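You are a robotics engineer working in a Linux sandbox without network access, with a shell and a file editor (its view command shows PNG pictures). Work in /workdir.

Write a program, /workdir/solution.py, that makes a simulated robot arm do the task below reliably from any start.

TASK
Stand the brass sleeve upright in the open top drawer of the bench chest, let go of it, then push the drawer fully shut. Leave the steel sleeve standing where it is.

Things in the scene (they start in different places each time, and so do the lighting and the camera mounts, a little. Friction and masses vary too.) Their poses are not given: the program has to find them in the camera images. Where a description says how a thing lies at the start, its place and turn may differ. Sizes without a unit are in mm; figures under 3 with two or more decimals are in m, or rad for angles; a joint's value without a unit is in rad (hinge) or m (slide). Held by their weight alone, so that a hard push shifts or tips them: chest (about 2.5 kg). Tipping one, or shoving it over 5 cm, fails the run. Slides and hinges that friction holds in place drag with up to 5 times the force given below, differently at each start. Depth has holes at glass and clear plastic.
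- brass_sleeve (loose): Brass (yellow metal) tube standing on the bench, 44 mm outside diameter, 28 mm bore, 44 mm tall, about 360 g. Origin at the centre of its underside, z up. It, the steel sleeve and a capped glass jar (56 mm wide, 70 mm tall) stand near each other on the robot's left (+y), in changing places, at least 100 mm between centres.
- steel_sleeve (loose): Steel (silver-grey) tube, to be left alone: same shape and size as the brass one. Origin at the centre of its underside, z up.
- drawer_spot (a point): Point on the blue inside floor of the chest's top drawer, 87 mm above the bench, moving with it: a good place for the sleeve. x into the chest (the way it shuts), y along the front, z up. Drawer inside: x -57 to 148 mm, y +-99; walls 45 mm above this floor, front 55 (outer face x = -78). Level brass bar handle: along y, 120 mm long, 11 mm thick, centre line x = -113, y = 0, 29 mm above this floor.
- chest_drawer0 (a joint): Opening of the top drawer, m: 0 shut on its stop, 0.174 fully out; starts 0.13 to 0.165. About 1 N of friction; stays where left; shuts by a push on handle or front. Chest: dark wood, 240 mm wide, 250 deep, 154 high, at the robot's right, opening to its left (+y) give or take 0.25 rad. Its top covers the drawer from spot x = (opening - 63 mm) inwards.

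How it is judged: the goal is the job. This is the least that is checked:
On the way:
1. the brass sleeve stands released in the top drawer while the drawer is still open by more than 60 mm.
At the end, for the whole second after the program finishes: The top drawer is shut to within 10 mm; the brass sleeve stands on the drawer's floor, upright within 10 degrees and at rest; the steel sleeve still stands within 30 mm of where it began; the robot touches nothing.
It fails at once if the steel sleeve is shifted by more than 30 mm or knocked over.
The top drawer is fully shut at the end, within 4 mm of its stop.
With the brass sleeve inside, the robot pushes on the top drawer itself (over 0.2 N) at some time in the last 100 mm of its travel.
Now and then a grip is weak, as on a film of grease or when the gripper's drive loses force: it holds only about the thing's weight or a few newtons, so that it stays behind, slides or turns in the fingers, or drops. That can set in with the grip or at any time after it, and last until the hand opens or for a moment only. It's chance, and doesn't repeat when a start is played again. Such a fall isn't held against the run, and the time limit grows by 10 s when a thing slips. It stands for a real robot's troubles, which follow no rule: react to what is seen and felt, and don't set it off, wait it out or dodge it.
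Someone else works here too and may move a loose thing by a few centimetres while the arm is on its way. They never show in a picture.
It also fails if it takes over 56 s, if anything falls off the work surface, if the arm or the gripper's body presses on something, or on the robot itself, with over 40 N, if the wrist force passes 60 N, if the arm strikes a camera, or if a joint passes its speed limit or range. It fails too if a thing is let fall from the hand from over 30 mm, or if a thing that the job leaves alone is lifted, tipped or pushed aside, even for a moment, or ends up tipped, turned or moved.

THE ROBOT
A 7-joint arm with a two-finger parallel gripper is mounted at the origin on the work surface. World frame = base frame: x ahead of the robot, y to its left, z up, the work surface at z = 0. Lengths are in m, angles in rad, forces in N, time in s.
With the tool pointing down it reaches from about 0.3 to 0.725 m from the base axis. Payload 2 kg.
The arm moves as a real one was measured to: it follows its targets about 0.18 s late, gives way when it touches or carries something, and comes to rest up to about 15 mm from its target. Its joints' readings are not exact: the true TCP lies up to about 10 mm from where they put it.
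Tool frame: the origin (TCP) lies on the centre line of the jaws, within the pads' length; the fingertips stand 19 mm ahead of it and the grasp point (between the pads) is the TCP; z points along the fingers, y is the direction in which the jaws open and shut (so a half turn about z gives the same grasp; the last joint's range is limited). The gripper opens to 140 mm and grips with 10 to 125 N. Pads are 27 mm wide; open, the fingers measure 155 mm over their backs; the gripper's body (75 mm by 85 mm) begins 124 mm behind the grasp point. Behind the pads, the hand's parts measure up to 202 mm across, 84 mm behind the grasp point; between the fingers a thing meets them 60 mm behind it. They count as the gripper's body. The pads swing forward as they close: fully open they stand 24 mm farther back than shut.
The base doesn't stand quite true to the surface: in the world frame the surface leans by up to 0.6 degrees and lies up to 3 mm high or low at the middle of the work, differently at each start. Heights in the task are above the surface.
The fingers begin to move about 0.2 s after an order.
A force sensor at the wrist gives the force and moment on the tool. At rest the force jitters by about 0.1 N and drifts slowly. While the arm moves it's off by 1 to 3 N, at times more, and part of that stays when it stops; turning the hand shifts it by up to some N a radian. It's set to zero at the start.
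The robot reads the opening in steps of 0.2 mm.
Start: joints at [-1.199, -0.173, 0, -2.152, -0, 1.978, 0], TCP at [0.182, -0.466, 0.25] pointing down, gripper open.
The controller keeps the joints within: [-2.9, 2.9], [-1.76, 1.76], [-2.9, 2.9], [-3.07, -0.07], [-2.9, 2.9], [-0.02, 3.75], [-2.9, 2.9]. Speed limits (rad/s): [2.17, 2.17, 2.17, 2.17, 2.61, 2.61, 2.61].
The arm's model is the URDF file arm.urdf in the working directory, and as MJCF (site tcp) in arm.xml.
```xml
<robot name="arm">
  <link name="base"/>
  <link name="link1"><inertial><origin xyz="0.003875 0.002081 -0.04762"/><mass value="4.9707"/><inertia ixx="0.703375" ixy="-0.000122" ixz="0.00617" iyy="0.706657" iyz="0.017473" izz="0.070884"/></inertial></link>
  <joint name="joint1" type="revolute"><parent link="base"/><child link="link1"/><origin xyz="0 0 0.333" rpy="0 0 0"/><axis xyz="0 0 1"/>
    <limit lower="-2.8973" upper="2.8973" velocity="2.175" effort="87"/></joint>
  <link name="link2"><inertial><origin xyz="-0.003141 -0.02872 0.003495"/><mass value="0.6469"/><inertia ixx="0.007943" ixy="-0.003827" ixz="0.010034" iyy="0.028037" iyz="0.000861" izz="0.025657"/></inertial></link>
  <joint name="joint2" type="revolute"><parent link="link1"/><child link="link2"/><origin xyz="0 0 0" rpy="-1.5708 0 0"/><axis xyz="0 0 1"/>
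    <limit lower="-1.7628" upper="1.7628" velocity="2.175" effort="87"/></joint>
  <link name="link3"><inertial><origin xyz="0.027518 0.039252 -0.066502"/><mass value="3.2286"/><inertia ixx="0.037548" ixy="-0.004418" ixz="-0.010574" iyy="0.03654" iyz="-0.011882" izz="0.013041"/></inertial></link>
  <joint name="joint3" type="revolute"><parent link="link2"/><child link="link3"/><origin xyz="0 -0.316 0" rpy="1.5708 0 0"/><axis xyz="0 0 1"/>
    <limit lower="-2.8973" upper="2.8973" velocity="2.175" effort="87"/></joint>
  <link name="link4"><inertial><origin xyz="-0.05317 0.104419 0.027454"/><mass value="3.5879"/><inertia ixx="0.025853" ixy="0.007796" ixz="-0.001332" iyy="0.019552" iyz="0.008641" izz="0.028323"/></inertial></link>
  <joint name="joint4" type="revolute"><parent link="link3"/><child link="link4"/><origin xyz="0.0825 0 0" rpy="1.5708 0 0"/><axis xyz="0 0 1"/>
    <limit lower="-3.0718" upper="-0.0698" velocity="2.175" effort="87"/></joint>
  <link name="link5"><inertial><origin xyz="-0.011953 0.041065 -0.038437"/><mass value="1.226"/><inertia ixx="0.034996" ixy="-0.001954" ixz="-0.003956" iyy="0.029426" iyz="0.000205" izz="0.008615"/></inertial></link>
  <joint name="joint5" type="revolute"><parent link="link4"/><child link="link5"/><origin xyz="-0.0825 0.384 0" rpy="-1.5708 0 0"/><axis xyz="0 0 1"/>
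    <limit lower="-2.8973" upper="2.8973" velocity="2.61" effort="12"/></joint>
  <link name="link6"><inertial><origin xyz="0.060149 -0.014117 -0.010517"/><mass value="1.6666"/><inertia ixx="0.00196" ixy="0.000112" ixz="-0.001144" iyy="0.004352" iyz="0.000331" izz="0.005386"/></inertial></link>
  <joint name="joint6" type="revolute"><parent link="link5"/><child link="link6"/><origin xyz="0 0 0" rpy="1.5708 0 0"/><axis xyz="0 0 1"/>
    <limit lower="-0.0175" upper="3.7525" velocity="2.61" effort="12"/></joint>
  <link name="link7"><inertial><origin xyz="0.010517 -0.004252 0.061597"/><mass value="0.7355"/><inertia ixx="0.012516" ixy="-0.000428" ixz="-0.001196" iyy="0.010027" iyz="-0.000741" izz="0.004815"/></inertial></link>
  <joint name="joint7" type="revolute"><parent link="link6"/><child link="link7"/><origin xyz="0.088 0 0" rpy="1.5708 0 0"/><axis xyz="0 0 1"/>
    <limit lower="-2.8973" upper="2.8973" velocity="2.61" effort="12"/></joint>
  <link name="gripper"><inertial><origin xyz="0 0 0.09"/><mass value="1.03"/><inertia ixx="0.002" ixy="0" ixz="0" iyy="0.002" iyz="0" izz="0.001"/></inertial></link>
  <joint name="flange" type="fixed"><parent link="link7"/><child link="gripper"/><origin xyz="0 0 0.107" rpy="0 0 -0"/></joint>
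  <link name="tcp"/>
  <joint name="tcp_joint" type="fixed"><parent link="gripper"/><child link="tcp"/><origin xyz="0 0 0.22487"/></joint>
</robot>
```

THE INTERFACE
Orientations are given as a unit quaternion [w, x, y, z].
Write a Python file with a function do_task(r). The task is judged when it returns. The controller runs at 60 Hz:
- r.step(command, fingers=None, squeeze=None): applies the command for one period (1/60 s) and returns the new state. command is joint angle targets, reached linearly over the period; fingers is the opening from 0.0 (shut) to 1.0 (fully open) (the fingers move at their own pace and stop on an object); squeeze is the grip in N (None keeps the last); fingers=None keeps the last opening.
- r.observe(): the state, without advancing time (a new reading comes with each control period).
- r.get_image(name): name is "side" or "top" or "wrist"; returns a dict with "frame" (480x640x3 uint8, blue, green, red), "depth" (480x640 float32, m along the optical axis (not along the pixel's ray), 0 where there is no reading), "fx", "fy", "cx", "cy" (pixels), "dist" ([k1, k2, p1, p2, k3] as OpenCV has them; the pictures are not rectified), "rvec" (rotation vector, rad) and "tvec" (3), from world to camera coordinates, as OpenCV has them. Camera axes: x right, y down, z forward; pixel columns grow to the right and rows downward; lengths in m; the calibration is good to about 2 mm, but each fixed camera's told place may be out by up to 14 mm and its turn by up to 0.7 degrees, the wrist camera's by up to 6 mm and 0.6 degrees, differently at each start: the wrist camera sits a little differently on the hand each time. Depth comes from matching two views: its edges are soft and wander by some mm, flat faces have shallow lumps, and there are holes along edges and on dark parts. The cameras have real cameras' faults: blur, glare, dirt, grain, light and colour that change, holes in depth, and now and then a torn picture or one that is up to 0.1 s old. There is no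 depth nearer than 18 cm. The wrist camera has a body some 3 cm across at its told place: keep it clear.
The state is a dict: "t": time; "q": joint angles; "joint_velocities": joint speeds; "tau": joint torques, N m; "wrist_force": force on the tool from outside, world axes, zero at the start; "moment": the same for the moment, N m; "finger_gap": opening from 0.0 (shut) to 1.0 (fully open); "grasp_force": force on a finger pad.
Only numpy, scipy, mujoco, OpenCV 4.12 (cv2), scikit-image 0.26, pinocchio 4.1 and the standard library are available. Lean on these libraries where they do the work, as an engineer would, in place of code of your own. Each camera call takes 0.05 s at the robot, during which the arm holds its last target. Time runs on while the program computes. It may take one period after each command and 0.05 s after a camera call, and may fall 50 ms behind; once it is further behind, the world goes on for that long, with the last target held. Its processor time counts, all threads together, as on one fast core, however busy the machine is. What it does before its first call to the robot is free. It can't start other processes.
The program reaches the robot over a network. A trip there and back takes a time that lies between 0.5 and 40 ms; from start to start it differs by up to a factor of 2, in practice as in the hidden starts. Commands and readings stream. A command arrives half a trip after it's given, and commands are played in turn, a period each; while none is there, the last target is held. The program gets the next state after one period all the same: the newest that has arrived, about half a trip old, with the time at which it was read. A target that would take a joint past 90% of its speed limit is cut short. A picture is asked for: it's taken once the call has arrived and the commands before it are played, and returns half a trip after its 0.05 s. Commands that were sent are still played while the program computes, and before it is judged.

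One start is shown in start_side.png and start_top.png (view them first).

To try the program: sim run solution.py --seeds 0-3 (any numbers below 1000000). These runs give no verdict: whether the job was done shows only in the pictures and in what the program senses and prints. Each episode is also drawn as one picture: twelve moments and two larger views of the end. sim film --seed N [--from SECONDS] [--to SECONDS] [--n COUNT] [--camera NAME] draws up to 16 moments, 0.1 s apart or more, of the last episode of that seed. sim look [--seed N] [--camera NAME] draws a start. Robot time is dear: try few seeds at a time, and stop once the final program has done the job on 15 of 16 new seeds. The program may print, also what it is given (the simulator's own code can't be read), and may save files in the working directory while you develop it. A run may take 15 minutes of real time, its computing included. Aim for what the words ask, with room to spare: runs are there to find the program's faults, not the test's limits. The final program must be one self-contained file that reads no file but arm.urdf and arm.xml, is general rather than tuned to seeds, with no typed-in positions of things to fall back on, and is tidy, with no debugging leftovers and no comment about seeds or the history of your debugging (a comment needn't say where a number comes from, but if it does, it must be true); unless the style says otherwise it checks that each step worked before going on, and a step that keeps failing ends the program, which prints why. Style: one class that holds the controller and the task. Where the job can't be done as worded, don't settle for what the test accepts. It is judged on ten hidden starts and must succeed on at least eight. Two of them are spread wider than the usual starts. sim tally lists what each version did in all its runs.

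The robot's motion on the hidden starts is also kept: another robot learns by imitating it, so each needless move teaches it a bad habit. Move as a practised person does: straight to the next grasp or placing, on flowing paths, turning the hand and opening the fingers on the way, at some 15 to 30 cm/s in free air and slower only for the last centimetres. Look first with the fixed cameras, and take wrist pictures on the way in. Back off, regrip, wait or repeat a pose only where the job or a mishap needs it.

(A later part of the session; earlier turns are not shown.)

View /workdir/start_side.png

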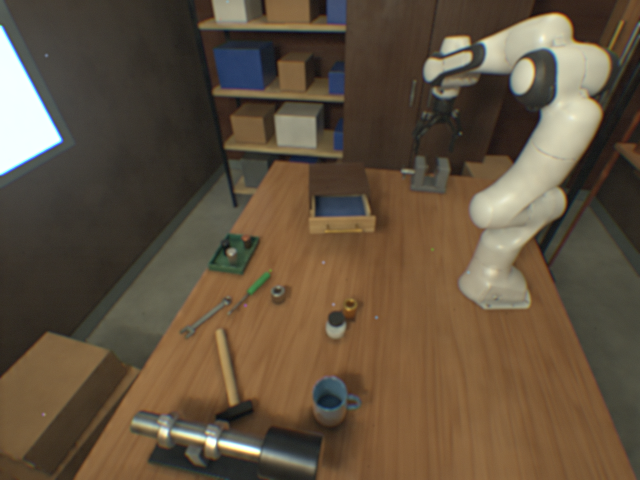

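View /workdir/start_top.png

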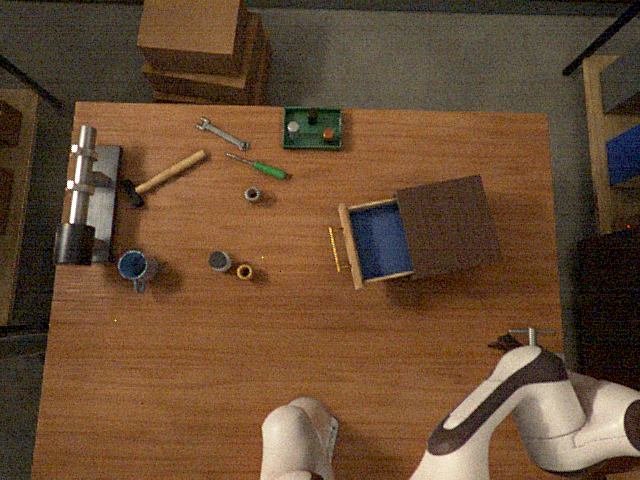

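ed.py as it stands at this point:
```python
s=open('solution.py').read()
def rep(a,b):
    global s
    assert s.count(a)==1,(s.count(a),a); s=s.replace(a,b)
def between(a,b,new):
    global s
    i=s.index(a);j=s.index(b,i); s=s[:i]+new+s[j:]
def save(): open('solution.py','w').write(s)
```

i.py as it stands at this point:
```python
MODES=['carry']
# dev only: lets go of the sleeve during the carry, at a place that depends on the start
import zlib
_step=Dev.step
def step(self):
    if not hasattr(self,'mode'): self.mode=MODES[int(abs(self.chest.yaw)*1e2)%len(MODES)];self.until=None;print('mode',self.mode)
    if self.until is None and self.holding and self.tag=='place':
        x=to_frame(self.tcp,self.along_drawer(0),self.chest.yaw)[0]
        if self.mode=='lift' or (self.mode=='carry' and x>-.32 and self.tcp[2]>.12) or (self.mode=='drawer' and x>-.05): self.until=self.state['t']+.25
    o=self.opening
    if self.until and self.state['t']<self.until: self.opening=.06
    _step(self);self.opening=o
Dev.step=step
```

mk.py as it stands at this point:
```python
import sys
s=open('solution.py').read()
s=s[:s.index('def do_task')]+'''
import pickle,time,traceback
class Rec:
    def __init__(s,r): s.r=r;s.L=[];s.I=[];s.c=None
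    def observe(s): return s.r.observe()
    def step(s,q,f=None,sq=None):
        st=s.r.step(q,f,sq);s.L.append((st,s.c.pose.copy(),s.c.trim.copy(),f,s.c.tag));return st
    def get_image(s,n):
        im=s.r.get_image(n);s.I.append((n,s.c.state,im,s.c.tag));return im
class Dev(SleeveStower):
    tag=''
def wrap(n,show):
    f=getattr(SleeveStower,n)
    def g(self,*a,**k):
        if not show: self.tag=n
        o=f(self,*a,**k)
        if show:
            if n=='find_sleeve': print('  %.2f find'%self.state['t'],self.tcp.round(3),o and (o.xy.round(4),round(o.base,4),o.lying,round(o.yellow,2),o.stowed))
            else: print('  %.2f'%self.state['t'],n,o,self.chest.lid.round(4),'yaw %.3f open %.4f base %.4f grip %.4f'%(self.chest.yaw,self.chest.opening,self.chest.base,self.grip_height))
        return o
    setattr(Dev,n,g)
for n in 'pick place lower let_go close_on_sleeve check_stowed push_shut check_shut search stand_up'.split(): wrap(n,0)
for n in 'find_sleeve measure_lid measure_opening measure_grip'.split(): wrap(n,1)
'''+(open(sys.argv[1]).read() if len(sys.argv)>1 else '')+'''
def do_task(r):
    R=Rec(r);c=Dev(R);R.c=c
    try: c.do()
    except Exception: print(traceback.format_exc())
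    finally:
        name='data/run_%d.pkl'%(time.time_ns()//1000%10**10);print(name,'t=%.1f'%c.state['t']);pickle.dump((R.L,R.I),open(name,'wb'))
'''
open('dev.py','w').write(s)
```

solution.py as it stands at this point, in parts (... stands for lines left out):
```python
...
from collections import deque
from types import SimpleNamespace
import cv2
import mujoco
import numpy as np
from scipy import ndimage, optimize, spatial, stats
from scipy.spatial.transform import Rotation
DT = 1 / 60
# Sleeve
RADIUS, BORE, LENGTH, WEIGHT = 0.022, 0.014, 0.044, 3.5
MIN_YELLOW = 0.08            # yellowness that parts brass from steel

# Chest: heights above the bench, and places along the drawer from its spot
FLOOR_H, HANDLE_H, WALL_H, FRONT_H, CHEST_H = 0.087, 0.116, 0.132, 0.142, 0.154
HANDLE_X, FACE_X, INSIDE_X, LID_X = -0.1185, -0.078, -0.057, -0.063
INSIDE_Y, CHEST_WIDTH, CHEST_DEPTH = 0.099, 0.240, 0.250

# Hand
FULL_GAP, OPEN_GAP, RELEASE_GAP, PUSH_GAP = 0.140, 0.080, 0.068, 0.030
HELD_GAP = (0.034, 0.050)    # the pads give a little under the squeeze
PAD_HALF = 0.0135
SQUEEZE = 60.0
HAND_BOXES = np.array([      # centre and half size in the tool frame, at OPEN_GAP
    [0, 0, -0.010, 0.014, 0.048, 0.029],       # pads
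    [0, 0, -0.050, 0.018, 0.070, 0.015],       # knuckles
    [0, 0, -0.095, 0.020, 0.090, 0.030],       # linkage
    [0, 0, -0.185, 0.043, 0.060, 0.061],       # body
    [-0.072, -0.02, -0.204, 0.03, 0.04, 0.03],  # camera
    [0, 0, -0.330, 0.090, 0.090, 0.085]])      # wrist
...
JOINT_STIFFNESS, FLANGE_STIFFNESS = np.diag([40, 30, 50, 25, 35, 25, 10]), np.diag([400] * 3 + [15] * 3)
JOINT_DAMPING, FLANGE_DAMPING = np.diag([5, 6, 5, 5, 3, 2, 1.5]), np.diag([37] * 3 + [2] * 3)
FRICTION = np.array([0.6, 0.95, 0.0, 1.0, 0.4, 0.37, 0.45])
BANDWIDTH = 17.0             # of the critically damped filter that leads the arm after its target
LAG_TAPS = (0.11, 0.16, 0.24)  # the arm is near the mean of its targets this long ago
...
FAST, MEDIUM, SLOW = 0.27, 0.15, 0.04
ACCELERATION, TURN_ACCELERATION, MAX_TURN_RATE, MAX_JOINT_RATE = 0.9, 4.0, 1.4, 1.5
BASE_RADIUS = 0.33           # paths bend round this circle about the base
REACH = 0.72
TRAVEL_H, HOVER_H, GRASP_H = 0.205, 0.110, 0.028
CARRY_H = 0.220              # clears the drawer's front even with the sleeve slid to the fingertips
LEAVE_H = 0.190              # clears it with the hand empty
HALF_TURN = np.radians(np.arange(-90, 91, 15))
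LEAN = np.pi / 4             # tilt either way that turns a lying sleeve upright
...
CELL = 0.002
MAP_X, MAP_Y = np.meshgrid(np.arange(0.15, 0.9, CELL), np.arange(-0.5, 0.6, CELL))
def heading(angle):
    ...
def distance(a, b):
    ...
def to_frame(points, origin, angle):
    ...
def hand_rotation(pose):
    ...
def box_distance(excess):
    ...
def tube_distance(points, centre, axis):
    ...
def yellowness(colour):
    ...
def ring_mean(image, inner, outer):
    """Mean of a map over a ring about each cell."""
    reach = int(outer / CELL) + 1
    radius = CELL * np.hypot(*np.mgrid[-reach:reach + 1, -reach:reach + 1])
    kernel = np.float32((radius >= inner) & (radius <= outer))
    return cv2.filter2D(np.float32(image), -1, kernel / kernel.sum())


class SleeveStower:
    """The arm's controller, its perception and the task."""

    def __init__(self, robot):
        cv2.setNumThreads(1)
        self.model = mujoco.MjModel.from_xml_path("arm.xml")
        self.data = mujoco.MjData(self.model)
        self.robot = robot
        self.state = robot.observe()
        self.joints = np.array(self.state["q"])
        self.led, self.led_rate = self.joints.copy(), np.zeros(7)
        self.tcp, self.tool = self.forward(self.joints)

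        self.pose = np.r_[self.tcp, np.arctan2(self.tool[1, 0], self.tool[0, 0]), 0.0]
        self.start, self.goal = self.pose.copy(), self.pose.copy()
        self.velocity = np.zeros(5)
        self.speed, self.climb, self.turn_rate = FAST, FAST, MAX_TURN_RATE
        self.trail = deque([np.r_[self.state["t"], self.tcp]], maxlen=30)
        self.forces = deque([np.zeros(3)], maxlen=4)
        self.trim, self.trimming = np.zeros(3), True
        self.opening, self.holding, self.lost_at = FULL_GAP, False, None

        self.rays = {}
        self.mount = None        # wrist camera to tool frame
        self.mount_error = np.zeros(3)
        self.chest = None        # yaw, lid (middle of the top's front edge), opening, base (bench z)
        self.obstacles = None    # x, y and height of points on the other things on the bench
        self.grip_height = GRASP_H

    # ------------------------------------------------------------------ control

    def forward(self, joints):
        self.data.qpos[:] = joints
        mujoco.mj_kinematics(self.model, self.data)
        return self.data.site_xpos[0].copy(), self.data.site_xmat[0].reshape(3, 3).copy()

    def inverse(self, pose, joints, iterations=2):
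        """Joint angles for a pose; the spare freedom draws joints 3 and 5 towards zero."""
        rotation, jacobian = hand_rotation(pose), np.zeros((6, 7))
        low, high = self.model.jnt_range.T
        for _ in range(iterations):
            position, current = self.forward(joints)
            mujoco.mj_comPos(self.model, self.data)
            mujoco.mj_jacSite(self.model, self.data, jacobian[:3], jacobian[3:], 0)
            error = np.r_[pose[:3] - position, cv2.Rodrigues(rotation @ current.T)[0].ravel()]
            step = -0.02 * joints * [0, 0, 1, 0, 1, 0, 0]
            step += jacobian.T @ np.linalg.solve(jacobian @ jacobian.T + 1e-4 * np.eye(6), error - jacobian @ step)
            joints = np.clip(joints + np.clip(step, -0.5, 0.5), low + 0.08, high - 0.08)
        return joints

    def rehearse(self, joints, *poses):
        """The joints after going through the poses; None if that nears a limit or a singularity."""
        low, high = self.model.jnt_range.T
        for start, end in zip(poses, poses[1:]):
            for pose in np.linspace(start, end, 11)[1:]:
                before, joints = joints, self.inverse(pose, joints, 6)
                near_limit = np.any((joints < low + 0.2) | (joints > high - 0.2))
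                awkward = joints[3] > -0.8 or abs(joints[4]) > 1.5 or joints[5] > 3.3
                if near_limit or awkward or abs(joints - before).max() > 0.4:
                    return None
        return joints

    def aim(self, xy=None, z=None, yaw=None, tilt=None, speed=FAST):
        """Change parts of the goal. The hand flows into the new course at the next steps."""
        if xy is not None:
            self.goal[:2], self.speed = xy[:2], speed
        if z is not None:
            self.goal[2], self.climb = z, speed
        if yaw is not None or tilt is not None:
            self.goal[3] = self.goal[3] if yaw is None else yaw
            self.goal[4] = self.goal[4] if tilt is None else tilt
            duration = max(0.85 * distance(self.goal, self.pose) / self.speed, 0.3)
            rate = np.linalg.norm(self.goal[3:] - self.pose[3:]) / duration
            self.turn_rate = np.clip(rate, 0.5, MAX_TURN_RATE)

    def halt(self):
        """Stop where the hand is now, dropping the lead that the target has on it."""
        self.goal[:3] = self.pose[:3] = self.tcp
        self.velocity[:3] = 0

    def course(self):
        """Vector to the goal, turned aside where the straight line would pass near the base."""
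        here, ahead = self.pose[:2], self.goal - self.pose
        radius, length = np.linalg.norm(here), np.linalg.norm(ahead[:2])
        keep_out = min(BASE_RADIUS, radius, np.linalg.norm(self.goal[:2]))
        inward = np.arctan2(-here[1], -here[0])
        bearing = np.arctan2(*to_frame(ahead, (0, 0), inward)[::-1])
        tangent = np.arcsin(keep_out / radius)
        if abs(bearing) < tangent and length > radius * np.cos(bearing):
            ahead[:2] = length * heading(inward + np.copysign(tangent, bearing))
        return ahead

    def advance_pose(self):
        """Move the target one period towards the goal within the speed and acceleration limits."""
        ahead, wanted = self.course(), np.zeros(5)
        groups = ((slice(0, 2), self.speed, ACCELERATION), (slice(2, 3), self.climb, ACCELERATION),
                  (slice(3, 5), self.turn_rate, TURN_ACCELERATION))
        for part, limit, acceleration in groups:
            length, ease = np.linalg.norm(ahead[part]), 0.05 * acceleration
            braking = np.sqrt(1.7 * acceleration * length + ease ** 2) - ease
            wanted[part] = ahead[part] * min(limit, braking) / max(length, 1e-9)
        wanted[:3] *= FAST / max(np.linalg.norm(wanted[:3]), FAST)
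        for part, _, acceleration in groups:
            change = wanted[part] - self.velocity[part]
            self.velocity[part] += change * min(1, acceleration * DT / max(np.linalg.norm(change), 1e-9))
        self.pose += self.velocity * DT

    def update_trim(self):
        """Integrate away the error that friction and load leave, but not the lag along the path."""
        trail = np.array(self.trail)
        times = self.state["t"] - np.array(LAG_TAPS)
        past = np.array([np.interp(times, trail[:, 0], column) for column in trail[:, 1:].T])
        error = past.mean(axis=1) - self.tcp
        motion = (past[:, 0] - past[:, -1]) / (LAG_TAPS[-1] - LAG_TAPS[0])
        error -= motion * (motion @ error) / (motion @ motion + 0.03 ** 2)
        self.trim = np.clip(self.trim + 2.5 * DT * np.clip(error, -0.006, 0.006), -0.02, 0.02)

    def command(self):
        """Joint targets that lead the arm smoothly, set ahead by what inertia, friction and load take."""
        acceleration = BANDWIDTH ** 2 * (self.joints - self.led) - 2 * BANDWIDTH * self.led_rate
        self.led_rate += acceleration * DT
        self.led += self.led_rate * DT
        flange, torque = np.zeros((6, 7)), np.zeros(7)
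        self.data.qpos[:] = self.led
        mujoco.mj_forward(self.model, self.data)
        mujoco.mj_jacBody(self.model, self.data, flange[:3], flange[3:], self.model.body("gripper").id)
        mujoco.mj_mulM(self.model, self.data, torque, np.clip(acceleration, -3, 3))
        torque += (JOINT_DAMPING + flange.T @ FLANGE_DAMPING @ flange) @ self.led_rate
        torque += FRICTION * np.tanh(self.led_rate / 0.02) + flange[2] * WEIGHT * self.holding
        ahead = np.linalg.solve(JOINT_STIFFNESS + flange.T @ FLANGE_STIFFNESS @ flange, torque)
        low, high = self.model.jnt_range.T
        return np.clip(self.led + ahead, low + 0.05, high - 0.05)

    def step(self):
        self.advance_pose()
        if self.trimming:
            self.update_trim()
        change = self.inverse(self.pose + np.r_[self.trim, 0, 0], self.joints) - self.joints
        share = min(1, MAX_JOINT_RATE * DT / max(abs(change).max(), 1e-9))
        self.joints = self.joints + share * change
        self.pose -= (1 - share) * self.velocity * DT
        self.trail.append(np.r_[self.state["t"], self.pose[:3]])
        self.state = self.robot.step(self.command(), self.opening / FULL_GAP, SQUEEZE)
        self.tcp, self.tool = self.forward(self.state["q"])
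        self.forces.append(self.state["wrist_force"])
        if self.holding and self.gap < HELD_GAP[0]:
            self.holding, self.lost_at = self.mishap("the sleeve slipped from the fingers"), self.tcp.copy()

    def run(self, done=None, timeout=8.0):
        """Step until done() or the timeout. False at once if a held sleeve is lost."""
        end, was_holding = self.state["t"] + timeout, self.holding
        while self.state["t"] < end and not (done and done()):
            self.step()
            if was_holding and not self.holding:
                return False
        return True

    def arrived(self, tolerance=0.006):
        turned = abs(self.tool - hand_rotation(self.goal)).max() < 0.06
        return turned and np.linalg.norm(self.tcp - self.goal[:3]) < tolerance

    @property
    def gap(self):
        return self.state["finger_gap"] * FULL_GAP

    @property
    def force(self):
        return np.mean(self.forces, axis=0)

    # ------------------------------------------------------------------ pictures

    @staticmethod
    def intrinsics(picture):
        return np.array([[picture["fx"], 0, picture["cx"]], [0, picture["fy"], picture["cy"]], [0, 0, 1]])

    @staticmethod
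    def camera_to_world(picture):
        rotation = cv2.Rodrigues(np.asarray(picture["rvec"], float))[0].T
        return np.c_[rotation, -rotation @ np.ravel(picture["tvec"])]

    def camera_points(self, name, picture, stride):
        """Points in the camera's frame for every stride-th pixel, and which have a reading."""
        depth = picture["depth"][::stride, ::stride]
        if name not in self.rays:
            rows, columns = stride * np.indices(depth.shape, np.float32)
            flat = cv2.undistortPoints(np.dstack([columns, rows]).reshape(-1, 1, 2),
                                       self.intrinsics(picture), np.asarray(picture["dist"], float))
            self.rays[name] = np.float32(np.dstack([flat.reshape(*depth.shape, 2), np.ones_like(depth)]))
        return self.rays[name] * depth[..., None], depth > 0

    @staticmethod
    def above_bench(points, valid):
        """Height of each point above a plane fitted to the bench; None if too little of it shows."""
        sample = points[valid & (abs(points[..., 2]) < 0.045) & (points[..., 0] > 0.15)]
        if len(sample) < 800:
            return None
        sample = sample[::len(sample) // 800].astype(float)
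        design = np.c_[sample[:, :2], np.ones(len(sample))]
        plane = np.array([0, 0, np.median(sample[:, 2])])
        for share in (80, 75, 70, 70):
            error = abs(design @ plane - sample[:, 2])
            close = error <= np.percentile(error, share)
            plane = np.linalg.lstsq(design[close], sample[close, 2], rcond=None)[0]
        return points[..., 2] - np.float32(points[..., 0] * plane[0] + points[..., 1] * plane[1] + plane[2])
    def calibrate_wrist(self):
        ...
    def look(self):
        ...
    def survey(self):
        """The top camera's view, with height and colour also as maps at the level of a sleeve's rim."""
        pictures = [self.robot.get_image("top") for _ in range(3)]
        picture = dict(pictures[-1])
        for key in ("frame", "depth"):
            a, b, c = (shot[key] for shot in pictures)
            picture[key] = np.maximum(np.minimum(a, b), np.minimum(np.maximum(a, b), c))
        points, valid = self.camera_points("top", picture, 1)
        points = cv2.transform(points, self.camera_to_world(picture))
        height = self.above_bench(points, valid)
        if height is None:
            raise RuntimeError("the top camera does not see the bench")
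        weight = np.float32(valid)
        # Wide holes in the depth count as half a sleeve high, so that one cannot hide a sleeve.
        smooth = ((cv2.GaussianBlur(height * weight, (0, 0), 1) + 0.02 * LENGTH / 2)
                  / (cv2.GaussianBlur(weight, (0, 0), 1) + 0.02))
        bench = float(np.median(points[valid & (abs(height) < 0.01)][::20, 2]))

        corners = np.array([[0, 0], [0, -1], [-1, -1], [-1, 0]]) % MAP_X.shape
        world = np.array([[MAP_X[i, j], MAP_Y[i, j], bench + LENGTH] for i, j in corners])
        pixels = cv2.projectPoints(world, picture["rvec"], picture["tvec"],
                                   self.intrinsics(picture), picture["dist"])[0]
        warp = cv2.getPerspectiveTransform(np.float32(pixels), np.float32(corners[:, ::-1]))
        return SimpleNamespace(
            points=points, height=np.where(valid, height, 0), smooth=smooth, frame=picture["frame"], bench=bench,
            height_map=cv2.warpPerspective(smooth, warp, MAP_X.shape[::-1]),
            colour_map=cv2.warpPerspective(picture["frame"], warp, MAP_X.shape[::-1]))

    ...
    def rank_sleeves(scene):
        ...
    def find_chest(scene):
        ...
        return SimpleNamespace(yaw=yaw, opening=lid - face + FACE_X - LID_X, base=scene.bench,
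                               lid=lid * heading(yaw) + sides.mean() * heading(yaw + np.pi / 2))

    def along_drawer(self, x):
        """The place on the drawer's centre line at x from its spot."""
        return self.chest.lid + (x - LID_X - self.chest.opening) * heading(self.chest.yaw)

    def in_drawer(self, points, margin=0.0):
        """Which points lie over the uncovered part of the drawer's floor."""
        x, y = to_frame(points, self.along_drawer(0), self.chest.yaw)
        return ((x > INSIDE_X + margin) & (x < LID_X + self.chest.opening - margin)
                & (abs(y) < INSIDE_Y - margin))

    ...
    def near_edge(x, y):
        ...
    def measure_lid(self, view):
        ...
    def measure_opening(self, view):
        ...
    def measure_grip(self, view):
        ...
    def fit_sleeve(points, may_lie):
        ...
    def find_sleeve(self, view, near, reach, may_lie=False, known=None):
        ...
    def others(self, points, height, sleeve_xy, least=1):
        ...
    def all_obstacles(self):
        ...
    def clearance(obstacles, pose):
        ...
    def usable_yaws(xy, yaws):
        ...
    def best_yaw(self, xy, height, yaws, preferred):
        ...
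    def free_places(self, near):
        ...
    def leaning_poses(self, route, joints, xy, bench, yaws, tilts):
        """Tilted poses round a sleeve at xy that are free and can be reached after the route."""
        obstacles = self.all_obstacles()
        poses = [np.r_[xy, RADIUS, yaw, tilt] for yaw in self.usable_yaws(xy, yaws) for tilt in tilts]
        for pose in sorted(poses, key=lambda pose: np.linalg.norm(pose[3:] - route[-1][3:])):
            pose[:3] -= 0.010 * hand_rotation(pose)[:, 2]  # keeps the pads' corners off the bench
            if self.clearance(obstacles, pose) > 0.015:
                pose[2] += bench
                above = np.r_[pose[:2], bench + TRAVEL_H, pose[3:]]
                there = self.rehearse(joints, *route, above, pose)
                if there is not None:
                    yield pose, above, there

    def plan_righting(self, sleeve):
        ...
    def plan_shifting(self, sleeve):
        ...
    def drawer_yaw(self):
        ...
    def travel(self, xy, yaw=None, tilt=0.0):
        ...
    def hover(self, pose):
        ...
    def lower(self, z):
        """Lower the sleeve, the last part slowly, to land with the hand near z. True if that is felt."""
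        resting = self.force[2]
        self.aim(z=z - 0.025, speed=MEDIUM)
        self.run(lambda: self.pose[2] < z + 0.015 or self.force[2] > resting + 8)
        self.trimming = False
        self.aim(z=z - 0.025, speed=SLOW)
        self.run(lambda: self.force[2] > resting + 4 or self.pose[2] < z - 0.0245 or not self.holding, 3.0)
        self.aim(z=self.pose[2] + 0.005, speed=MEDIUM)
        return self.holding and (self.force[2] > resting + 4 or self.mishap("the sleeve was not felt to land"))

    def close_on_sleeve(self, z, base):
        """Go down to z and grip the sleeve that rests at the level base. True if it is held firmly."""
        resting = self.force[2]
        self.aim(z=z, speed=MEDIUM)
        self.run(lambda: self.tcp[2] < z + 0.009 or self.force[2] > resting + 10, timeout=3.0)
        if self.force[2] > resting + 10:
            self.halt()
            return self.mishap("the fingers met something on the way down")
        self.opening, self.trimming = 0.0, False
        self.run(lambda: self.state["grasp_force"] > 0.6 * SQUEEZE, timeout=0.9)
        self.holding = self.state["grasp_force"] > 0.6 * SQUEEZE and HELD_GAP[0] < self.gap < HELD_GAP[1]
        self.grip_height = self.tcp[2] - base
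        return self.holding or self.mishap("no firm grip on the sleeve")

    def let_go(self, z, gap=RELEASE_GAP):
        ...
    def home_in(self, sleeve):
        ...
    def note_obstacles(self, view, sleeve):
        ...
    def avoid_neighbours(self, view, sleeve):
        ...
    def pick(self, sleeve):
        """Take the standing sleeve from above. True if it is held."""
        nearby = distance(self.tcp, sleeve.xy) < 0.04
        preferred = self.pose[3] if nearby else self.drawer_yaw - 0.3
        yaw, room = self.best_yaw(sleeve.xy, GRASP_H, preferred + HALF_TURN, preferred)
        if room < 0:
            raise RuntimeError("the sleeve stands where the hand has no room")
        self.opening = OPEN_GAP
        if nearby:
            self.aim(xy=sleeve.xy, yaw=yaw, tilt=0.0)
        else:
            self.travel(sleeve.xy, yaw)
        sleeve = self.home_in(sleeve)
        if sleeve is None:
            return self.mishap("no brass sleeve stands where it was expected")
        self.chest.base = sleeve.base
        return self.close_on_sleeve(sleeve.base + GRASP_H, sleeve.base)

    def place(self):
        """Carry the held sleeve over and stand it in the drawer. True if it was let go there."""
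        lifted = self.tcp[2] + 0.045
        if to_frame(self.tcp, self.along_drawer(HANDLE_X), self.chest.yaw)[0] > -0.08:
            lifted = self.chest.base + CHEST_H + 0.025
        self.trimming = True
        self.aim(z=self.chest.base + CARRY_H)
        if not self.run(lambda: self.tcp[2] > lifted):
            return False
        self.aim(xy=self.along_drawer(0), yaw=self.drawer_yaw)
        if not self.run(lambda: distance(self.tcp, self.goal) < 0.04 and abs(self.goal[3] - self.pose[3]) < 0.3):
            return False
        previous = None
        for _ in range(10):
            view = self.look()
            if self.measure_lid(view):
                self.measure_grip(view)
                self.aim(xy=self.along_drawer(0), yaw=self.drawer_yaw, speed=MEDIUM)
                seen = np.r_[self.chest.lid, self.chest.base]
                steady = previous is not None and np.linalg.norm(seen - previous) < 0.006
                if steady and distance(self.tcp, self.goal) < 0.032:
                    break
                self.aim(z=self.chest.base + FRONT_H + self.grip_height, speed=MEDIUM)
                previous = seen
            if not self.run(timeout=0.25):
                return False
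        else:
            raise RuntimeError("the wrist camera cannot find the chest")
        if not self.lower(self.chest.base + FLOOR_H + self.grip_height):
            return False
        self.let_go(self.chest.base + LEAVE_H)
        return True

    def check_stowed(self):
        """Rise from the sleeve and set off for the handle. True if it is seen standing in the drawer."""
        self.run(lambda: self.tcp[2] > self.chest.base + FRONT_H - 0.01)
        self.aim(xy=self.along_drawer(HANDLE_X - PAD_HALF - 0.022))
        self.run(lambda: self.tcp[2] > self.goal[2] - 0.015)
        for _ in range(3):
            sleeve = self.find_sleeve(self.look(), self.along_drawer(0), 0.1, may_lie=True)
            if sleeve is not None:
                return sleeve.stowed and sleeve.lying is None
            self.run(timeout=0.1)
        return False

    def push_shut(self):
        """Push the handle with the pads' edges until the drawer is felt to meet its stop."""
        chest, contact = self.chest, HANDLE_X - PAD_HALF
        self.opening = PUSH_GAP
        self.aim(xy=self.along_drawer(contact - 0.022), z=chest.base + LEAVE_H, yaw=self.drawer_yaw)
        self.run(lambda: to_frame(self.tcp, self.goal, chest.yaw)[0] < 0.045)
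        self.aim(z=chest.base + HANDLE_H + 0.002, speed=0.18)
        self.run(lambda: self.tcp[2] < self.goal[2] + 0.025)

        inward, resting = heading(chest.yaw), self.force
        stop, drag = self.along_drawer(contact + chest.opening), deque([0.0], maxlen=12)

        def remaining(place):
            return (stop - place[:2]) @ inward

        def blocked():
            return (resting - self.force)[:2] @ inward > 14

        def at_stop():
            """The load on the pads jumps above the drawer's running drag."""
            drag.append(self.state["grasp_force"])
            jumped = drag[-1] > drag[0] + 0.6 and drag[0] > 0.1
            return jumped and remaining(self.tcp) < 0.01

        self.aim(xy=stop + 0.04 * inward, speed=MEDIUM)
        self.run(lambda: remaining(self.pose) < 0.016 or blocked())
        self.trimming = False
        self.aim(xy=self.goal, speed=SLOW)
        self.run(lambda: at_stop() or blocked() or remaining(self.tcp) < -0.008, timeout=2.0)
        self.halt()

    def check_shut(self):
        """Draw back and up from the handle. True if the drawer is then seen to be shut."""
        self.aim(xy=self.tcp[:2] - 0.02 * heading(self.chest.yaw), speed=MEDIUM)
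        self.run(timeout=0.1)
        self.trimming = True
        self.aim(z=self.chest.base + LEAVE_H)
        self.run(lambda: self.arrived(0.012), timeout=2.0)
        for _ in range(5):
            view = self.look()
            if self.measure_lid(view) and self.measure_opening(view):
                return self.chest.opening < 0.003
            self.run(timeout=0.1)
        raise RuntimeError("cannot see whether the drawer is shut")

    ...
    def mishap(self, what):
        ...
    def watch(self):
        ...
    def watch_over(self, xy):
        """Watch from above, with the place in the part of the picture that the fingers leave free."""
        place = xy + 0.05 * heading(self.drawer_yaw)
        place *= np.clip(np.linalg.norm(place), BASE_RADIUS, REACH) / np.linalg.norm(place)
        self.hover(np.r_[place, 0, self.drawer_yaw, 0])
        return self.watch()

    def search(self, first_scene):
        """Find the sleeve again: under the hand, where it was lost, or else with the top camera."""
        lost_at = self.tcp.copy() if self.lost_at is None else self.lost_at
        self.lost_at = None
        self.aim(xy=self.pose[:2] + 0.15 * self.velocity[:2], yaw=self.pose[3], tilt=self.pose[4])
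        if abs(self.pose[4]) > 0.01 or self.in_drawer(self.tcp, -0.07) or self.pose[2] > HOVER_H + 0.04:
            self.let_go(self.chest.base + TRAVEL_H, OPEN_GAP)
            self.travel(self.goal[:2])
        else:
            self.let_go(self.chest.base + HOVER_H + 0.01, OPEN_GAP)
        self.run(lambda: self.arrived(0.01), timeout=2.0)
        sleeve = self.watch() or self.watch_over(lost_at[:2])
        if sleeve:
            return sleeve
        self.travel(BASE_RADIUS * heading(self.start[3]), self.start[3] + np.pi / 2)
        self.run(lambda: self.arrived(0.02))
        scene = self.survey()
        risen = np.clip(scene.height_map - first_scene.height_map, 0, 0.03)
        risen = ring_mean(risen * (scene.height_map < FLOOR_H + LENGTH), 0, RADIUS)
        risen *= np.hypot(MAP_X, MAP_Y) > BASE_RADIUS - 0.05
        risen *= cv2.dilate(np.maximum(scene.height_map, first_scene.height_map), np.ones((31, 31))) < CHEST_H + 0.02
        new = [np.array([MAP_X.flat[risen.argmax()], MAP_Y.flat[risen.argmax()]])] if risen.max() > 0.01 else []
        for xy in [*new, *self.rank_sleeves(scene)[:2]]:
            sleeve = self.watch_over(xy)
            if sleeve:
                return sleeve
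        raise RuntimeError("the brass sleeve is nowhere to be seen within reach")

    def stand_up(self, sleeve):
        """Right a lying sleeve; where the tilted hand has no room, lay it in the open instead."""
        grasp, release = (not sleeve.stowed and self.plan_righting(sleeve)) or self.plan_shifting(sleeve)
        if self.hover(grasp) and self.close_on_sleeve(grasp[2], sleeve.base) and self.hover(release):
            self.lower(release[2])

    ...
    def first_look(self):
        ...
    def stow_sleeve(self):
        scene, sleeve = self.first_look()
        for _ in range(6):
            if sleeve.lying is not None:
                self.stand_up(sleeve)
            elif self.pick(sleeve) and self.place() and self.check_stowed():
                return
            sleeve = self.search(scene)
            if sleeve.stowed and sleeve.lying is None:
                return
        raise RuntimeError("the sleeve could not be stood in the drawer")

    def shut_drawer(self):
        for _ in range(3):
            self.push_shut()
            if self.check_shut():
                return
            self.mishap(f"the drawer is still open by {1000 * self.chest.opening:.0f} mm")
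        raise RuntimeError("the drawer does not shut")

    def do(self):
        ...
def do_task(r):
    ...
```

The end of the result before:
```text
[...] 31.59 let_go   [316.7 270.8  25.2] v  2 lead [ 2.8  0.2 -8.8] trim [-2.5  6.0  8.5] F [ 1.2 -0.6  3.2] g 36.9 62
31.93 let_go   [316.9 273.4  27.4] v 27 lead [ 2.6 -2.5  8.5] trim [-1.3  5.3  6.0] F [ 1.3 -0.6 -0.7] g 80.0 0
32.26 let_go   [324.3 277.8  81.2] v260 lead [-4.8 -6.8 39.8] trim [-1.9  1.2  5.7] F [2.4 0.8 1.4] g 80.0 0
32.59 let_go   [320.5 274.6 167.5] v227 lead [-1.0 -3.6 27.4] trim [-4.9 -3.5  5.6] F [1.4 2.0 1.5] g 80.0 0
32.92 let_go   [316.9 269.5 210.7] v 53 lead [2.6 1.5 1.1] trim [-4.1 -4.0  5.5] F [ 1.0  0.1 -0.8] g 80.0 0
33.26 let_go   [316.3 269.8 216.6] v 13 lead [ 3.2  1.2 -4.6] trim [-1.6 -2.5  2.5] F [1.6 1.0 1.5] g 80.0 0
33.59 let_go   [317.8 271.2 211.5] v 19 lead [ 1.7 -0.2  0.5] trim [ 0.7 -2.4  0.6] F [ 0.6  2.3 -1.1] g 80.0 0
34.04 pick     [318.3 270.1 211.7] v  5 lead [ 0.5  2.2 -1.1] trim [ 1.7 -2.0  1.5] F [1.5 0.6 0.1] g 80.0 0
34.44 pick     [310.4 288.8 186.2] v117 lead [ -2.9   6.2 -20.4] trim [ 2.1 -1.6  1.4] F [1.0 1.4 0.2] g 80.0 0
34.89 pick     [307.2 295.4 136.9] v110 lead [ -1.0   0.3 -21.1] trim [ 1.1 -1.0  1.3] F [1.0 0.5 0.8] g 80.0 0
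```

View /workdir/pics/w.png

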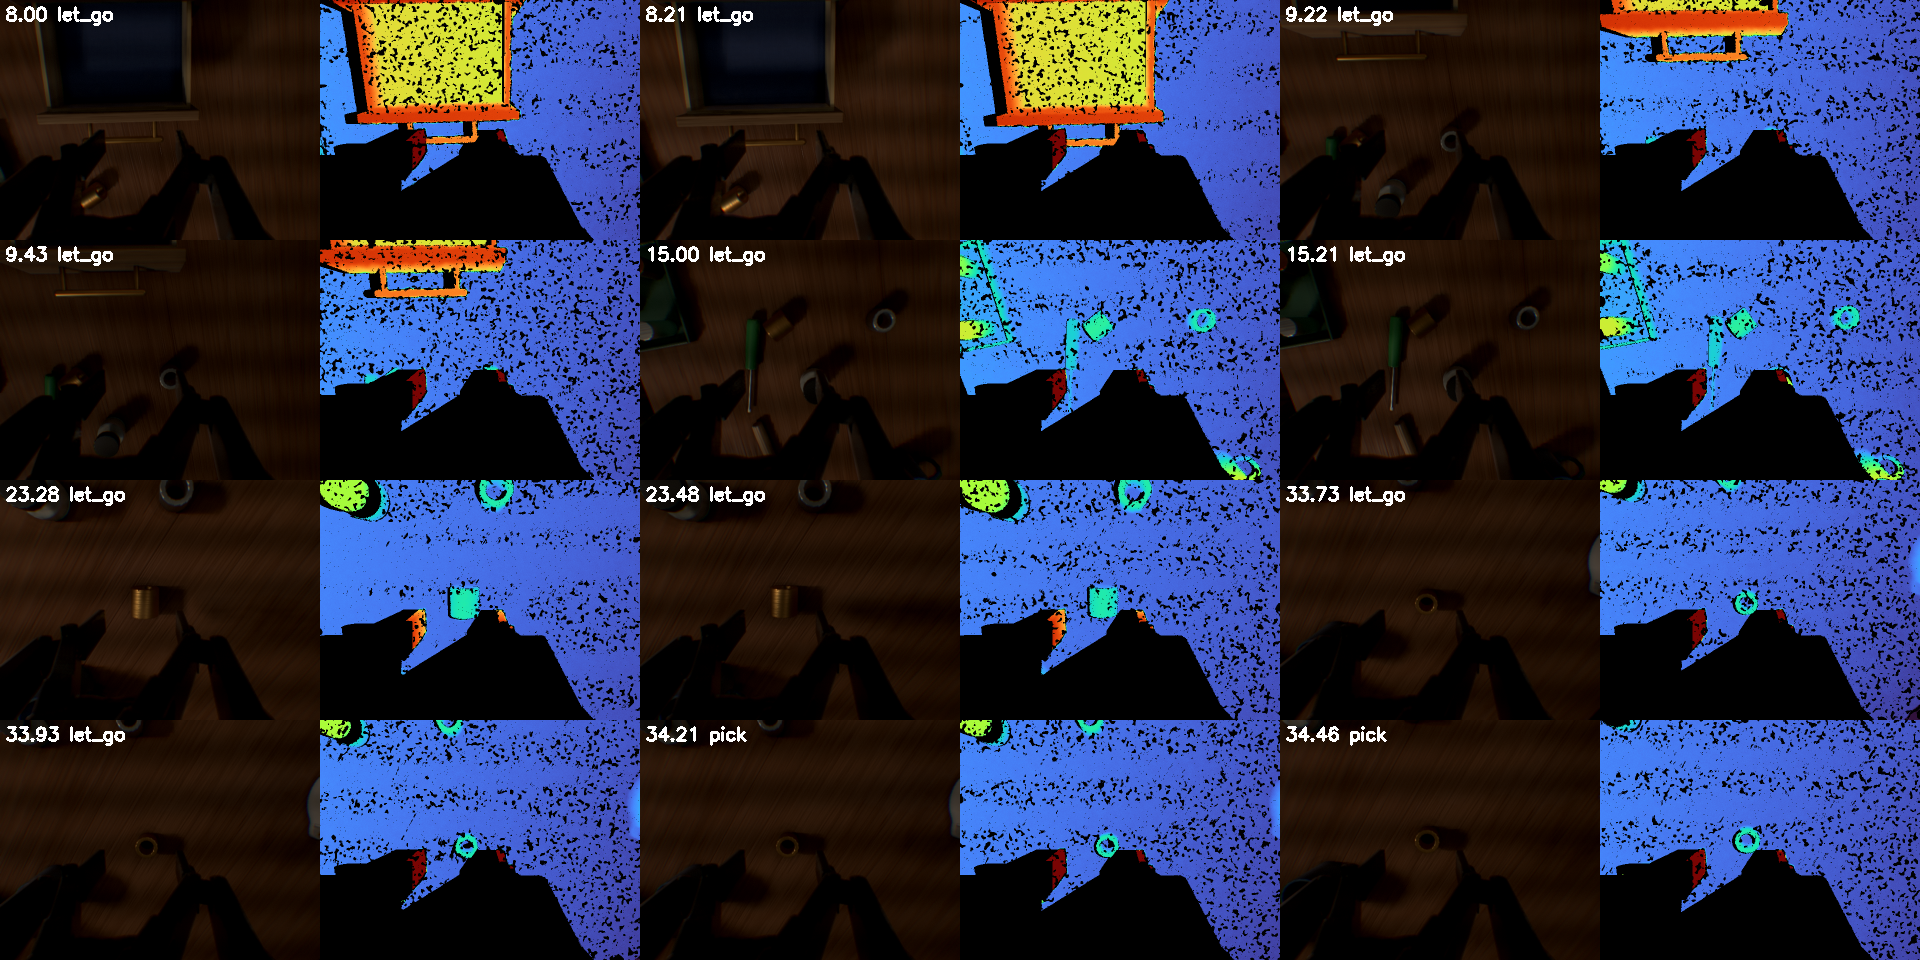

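```bash
cd /workdir; python3 - <<'E'
from ed import *
between("        resting = self.force[2]\n        self.aim(z=z, speed=MEDIUM)","        self.opening, self.trimming = 0.0, False",'''        resting, early = self.force[2], 0.003 if self.goal[4] else 0.009
        self.aim(z=z, speed=MEDIUM)
        self.run(lambda: self.tcp[2] < z + early or self.force[2] > resting + 10, timeout=3.0)
        if self.force[2] > resting + 10:
            self.halt()
            if self.tcp[2] > z + 0.009:
                return self.mishap("the fingers met something on the way down")
''')
rep("pose[:3] -= 0.010 * hand","pose[:3] -= 0.008 * hand")
rep("""        self.chest.base = sleeve.base
""","""        self.chest.base = sleeve.base
""")
rep("""        yaw, room = self.best_yaw(sleeve.xy, GRASP_H, preferred + HALF_TURN, preferred)
        if room < 0:
            raise RuntimeError("the sleeve stands where the hand has no room")
""","""        yaw, room = self.best_yaw(sleeve.xy, GRASP_H, preferred + HALF_TURN, preferred)
        if room < -0.005:
            raise RuntimeError("the sleeve stands where the hand has no room")
""")
s_=None
rep("self.aim(xy=self.along_drawer(0), yaw=self.drawer_yaw)\n","self.aim(xy=self.spot, yaw=self.drawer_yaw)\n")
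rep("self.aim(xy=self.along_drawer(0), yaw=self.drawer_yaw, speed=MEDIUM)","self.aim(xy=self.spot, yaw=self.drawer_yaw, speed=MEDIUM)")
rep("self.find_sleeve(self.look(), self.along_drawer(0), 0.1, may_lie=True)","self.find_sleeve(self.look(), self.spot, 0.1, may_lie=True)")
rep("""    def in_drawer(""",'''    @property
    def spot(self):
        """Where the sleeve goes: the drawer's spot, or nearer the front if little of the floor is bare."""
        return self.along_drawer(min(0, (INSIDE_X + LID_X + self.chest.opening) / 2))

    def in_drawer(''')
between("    def push_shut(self)","        inward, resting = heading",'''    def reach_handle(self):
        """Bring the nearly shut fingers down in front of the handle."""
        self.opening = PUSH_GAP
        self.aim(xy=self.along_drawer(PUSH_X - 0.022), z=self.chest.base + LEAVE_H, yaw=self.drawer_yaw)
        self.run(lambda: distance(self.tcp, self.goal) < 0.045 and abs(self.goal[3] - self.pose[3]) < 0.1)
        self.aim(z=self.chest.base + HANDLE_H + 0.002, speed=0.18)
        self.run(lambda: self.tcp[2] < self.goal[2] + 0.025)

    def leave_handle(self):
        self.aim(xy=self.tcp[:2] - 0.02 * heading(self.chest.yaw), speed=MEDIUM)
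        self.run(timeout=0.1)
        self.trimming = True
        self.aim(z=self.chest.base + LEAVE_H)

    def push_shut(self):
        """Push the handle with the pads' edges until the drawer is felt to meet its stop."""
''')
rep("inward, resting = heading(chest.yaw), self.force","inward, resting = heading(self.chest.yaw), self.force")
rep("self.along_drawer(contact + chest.opening)","self.along_drawer(PUSH_X + self.chest.opening)")
rep("self.along_drawer(HANDLE_X - PAD_HALF - 0.022)","self.along_drawer(PUSH_X - 0.022)")
rep("PAD_HALF = 0.0135\n","PAD_HALF = 0.0135\nPUSH_X = HANDLE_X - PAD_HALF  # the hand's place along the drawer as the pads touch the handle\n")
between('''        """Draw back and up from the handle.''',"        self.run(lambda: self.arrived(0.012), timeout=2.0)",'''        """True if the drawer is seen to be shut once the hand has risen from the handle."""
''')
rep("""            self.push_shut()
            if self.check_shut():""","""            self.reach_handle()
            self.push_shut()
            self.leave_handle()
            if self.check_shut():""")
rep("place = xy + 0.05 * heading(self.drawer_yaw)","place = xy + 0.09 * heading(self.drawer_yaw)")
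rep("""            height_map=cv2.warp""","""            known_map=cv2.warpPerspective(weight, warp, MAP_X.shape[::-1]),
            height_map=cv2.warp""")
between("    def search(self","        self.aim(xy=self.pose[:2] + 0.15",'''    @staticmethod
    def new_bump(scene, first_scene):
        """The place, if any, where the top view shows something sleeve-like that was not there at first."""
        risen = np.clip(scene.height_map - first_scene.height_map, 0, 0.03) * scene.known_map
        tallest = cv2.dilate(np.maximum(scene.height_map, first_scene.height_map), np.ones((25, 25), np.uint8))
        risen = ring_mean(risen, 0, RADIUS) * (tallest < CHEST_H + 0.015) * (np.hypot(MAP_X, MAP_Y) > 0.25)
        risen *= ring_mean(scene.height_map - first_scene.height_map, 0, RADIUS) < LENGTH
        best = risen.argmax()
        return [np.array([MAP_X.flat[best], MAP_Y.flat[best]])] if risen.max() > 0.012 else []

    def places_to_search(self, lost_at, first_scene):
        """Likely places for the sleeve; for the last of them the arm first clears the top camera's view."""
        yield from self.new_bump(self.survey(), first_scene)
        yield lost_at[:2]
        self.hover(np.r_[self.start[:2], 0, self.start[3] + np.pi / 2, 0])
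        scene = self.survey()
        yield from self.new_bump(scene, first_scene)
        yield from self.rank_sleeves(scene)[:2]

    def search(self, first_scene):
        """Open the hand, rise and find the sleeve again."""
        lost_at = self.tcp.copy() if self.lost_at is None else self.lost_at
        self.lost_at = None
''')
between("        sleeve = self.watch() or","    def stand_up",'''        sleeve, places = self.watch(), self.places_to_search(lost_at, first_scene)
        while sleeve is None:
            place = next(places, None)
            if place is None:
                raise RuntimeError("the brass sleeve is nowhere to be seen")
            sleeve = self.watch_over(place)
        if np.linalg.norm(sleeve.xy) > REACH + 0.04:
            raise RuntimeError("the brass sleeve is out of reach")
        return sleeve

    def uncover(self, sleeve):
        """If the drawer overhangs the sleeve, push it in a little, leaving room to put the sleeve in."""
        x, y = to_frame(sleeve.xy, self.along_drawer(0), self.chest.yaw)
        room = self.clearance(self.all_obstacles(), np.r_[sleeve.xy, GRASP_H, self.drawer_yaw, 0])
        under_drawer = x > HANDLE_X - 0.03 and abs(y) < CHEST_WIDTH / 2 and (room < 0.004 or x > FACE_X)
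        push = min(x - HANDLE_X + 0.04, self.chest.opening - LEAST_OPENING)
        if sleeve.stowed or not under_drawer or push < 0.005:
            return
        self.hover(np.r_[self.along_drawer(PUSH_X - 0.022), 0, self.drawer_yaw, 0])
        self.reach_handle()
        self.aim(xy=self.along_drawer(PUSH_X + push), speed=MEDIUM / 2)
        self.run(lambda: self.arrived(0.004), timeout=2.5)
        self.chest.opening -= to_frame(self.tcp, self.along_drawer(PUSH_X), self.chest.yaw)[0]
        self.leave_handle()
        self.opening = OPEN_GAP
        self.run(lambda: self.arrived(0.02), timeout=2.0)

''')
rep("""            if sleeve.stowed and sleeve.lying is None:
                return
""","""            if sleeve.stowed and sleeve.lying is None:
                self.hover(np.r_[self.along_drawer(PUSH_X - 0.022), 0, self.drawer_yaw, 0])
                return
            self.uncover(sleeve)
""") if 0 else rep("""            if sleeve.stowed and sleeve.lying is None:
                return
""","""            if sleeve.stowed and sleeve.lying is None:
                return
            self.uncover(sleeve)
""")
rep("INSIDE_Y, CHEST_WIDTH, CHEST_DEPTH = 0.099, 0.240, 0.250\n","INSIDE_Y, CHEST_WIDTH, CHEST_DEPTH = 0.099, 0.240, 0.250\nLEAST_OPENING = 0.080        # at which the sleeve still goes in with room to spare\n")
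save()
E
sed -i "s/push_shut check_shut/reach_handle uncover push_shut check_shut/" mk.py
(echo "MODES=['carry']"; cat inj_drop.py) > i.py; python3 mk.py i.py; sim run dev.py --seeds 11-12 | grep -vE "measure_grip|lid False"
(echo "MODES=['drawer']"; cat inj_drop.py) > i.py; python3 mk.py i.py; sim run dev.py --seeds 13 | grep -vE "measure_grip|lid False"
(echo "MODES=['lift']"; cat inj_drop.py) > i.py; python3 mk.py i.py; sim run dev.py --seeds 14 | grep -vE "measure_grip|lid False"
```

```text
seed 11: ran (22.96 s, 0.13 s of it while the program computed)
  peaks (forces smoothed over 0.04 s; joint_speed as a share of its limit): {'wrist_N': 8.31, 'joint_speed': 0.37}
  printed:
    mode carry
      2.92 find [0.55  0.016 0.182] (array([0.5904, 0.0312]), np.float64(-0.0005), None, np.float64(0.19), False)
      3.17 find [0.565 0.034 0.15 ] (array([0.591 , 0.0323]), np.float64(-0.0004), None, np.float64(0.19), False)
      3.42 find [0.585 0.033 0.125] (array([0.591 , 0.0314]), np.float64(-0.0004), None, np.float64(0.19), False)
    6.2 s: the sleeve slipped from the fingers
      6.88 measure_lid True [ 0.5248 -0.4122] yaw -1.804 open 0.1363 base 0.0017 grip 0.0296
      6.88 find [ 0.534 -0.257  0.214] None
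      7.08 measure_lid True [ 0.5249 -0.4117] yaw -1.801 open 0.1363 base 0.0018 grip 0.0296
      7.08 find [ 0.536 -0.257  0.208] None
      8.34 find [ 0.571 -0.094  0.207] (array([ 0.6362, -0.2374]), np.float64(0.0014), None, np.float64(0.2), False)
      8.55 find [ 0.573 -0.085  0.207] (array([ 0.6368, -0.2366]), np.float64(0.0016), None, np.float64(0.2), False)
      12.54 find [ 0.614 -0.23   0.205] (array([ 0.6359, -0.2388]), np.float64(0.0015), None, np.float64(0.19), False)
      12.79 find [ 0.631 -0.235  0.204] (array([ 0.6353, -0.2385]), np.float64(0.0014), None, np.float64(0.19), False)
      13.05 find [ 0.634 -0.237  0.182] (array([ 0.6353, -0.2389]), np.float64(0.0013), None, np.float64(0.19), False)
      13.31 find [ 0.636 -0.238  0.154] (array([ 0.6356, -0.2387]), np.float64(0.0017), None, np.float64(0.19), False)
      13.56 find [ 0.636 -0.238  0.126] (array([ 0.6352, -0.2385]), np.float64(0.0015), None, np.float64(0.19), False)
      16.33 measure_lid True [ 0.524  -0.4142] yaw -1.806 open 0.1041 base 0.0025 grip 0.0306
      16.59 measure_lid True [ 0.5239 -0.4141] yaw -1.808 open 0.1041 base 0.0023 grip 0.0306
      18.46 find [ 0.538 -0.357  0.179] (array([ 0.5342, -0.3693]), np.float64(0.0884), None, np.float64(0.2), True)
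      21.54 measure_lid True [ 0.5239 -0.4135] yaw -1.804 open 0.1041 base 0.0023 grip 0.0306
      21.54 measure_opening True [ 0.5239 -0.4135] yaw -1.804 open -0.0007 base 0.0023 grip 0.0306
    Done: the sleeve is in and the drawer's gap measures -0.7 mm.
    data/run_4320763639.pkl t=21.5
seed 12: ran (41.03 s, 0.07 s of it while the program computed)
  peaks (forces smoothed over 0.04 s; joint_speed as a share of its limit): {'wrist_N': 11.09, 'joint_speed': 0.54}
  printed:
    mode carry
      3.70 find [0.418 0.316 0.177] (array([0.4328, 0.3331]), np.float64(0.0074), None, np.float64(0.23), False)
      3.95 find [0.424 0.337 0.145] (array([0.4328, 0.3325]), np.float64(0.0074), None, np.float64(0.24), False)
      4.21 find [0.432 0.336 0.124] (array([0.4315, 0.3332]), np.float64(0.0071), None, np.float64(0.23), False)
    7.3 s: the sleeve slipped from the fingers
      7.98 find [ 0.483 -0.076  0.221] None
      8.19 find [ 0.486 -0.076  0.214] None
      9.96 find [0.638 0.186 0.212] (array([0.6429, 0.0954]), np.float64(0.01), np.float64(-2.6639175195721174), np.float64(0.28), False)
      10.16 find [0.644 0.193 0.212] (array([0.6414, 0.0945]), np.float64(0.0099), np.float64(-2.651434931424695), np.float64(0.28), False)
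      18.25 find [0.396 0.271 0.118] (array([0.3988, 0.2709]), np.float64(0.0059), np.float64(2.14110404232865), np.float64(0.23), False)
      18.46 find [0.395 0.27  0.124] (array([0.3989, 0.2711]), np.float64(0.0061), np.float64(2.120886350728446), np.float64(0.23), False)
      29.23 find [0.318 0.271 0.211] (array([0.3128, 0.2887]), np.float64(0.0056), None, np.float64(0.26), False)
      29.43 find [0.318 0.271 0.212] (array([0.3129, 0.2891]), np.float64(0.0056), None, np.float64(0.27), False)
      29.43 find [0.318 0.271 0.212] (array([0.3134, 0.289 ]), np.float64(0.0055), None, np.float64(0.28), False)
      29.68 find [0.318 0.271 0.212] (array([0.3122, 0.2895]), np.float64(0.0055), None, np.float64(0.28), False)
      29.94 find [0.315 0.284 0.195] (array([0.3121, 0.2896]), np.float64(0.0055), None, np.float64(0.27), False)
      30.19 find [0.314 0.288 0.168] (array([0.3115, 0.2898]), np.float64(0.0056), None, np.float64(0.26), False)
      30.45 find [0.312 0.29  0.14 ] (array([0.311 , 0.2893]), np.float64(0.0056), None, np.float64(0.26), False)
      34.12 measure_lid True [ 0.4927 -0.2451] yaw -1.733 open 0.1429 base 0.0109 grip 0.0298
      34.38 measure_lid True [ 0.493  -0.2461] yaw -1.740 open 0.1429 base 0.0109 grip 0.0298
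      36.26 find [ 0.509 -0.158  0.187] (array([ 0.5085, -0.1711]), np.float64(0.0971), None, np.float64(0.23), True)
      39.67 measure_lid True [ 0.4914 -0.246 ] yaw -1.732 open 0.1429 base 0.0109 grip 0.0298
      39.67 measure_opening True [ 0.4914 -0.246 ] yaw -1.732 open -0.0008 base 0.0109 grip 0.0298
    Done: the sleeve is in and the drawer's gap measures -0.8 mm.
    data/run_4345237586.pkl t=39.7
seed 11 drawn, picture: /workdir/pics/film_25_11.png
seed 12 drawn, picture: /workdir/pics/film_25_12.png
2 run
seed 13: ran (10.21 s, 0.07 s of it while the program computed)
  peaks (forces smoothed over 0.04 s; joint_speed as a share of its limit): {'wrist_N': 7.73, 'joint_speed': 0.45}; upsets: ['brass_sleeve was moved 32 mm at 2.4 s']
  printed:
    mode drawer
      3.12 find [0.609 0.043 0.217] (array([0.5996, 0.0164]), np.float64(0.0067), None, np.float64(0.19), False)
      3.38 find [0.622 0.057 0.214] (array([0.5992, 0.0168]), np.float64(0.0069), None, np.float64(0.19), False)
      3.63 find [0.616 0.042 0.192] (array([0.5987, 0.017 ]), np.float64(0.0068), None, np.float64(0.19), False)
      3.88 find [0.606 0.026 0.164] (array([0.599 , 0.0167]), np.float64(0.0066), None, np.float64(0.19), False)
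      4.13 find [0.6   0.021 0.139] (array([0.5986, 0.0167]), np.float64(0.0068), None, np.float64(0.19), False)
      7.05 measure_lid True [ 0.6317 -0.2253] yaw -1.690 open 0.1311 base 0.0083 grip 0.0303
      7.30 measure_lid True [ 0.6316 -0.2261] yaw -1.694 open 0.1311 base 0.0080 grip 0.0303
    7.6 s: the sleeve slipped from the fingers
      8.38 measure_lid True [ 0.6313 -0.227 ] yaw -1.697 open 0.1311 base 0.0079 grip 0.0746
      8.38 find [ 0.641 -0.158  0.204] (array([ 0.7082, -0.1558]), np.float64(0.0939), np.float64(2.8472419162108817), np.float64(0.22), True)
      8.59 measure_lid True [ 0.6309 -0.2272] yaw -1.688 open 0.1311 base 0.0080 grip 0.0746
      8.59 find [ 0.64  -0.158  0.212] (array([ 0.7104, -0.1569]), np.float64(0.0939), np.float64(2.8697864136642024), np.float64(0.21), True)
    Stopped: the sleeve lies where the hand has no room.
    data/run_4363968420.pkl t=8.9
seed 13 drawn, picture: /workdir/pics/film_26_13.png
1 run
seed 14: ran (19.27 s, 0.07 s of it while the program computed)
  peaks (forces smoothed over 0.04 s; joint_speed as a share of its limit): {'wrist_N': 9.03, 'joint_speed': 0.34}
  printed:
    mode lift
      3.88 find [0.353 0.372 0.179] (array([0.369 , 0.3892]), np.float64(0.0024), None, np.float64(0.18), False)
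      4.13 find [0.355 0.393 0.147] (array([0.3689, 0.3888]), np.float64(0.0023), None, np.float64(0.18), False)
      4.38 find [0.366 0.392 0.124] (array([0.3682, 0.3894]), np.float64(0.0023), None, np.float64(0.18), False)
    6.1 s: the sleeve slipped from the fingers
      7.33 find [0.374 0.368 0.132] (array([0.3713, 0.3896]), np.float64(0.0025), None, np.float64(0.17), False)
      7.53 find [0.375 0.368 0.125] (array([0.371 , 0.3895]), np.float64(0.0024), None, np.float64(0.17), False)
      7.53 find [0.375 0.368 0.125] (array([0.3715, 0.3894]), np.float64(0.0023), None, np.float64(0.17), False)
      7.79 find [0.375 0.368 0.124] (array([0.3708, 0.3893]), np.float64(0.0022), None, np.float64(0.17), False)
      8.04 find [0.373 0.378 0.112] (array([0.3707, 0.3893]), np.float64(0.0024), None, np.float64(0.17), False)
      12.11 measure_lid True [ 0.5464 -0.2604] yaw -1.386 open 0.1528 base 0.0072 grip 0.0301
      12.36 measure_lid True [ 0.5459 -0.2615] yaw -1.384 open 0.1528 base 0.0074 grip 0.0311
      14.23 find [ 0.528 -0.163  0.184] (array([ 0.5311, -0.1769]), np.float64(0.0926), None, np.float64(0.17), True)
      17.91 measure_lid True [ 0.5458 -0.2626] yaw -1.389 open 0.1528 base 0.0077 grip 0.0312
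      17.91 measure_opening True [ 0.5458 -0.2626] yaw -1.389 open -0.0006 base 0.0077 grip 0.0312
    Done: the sleeve is in and the drawer's gap measures -0.6 mm.
    data/run_4395614334.pkl t=17.9
seed 14 drawn, picture: /workdir/pics/film_27_14.png
1 run
```

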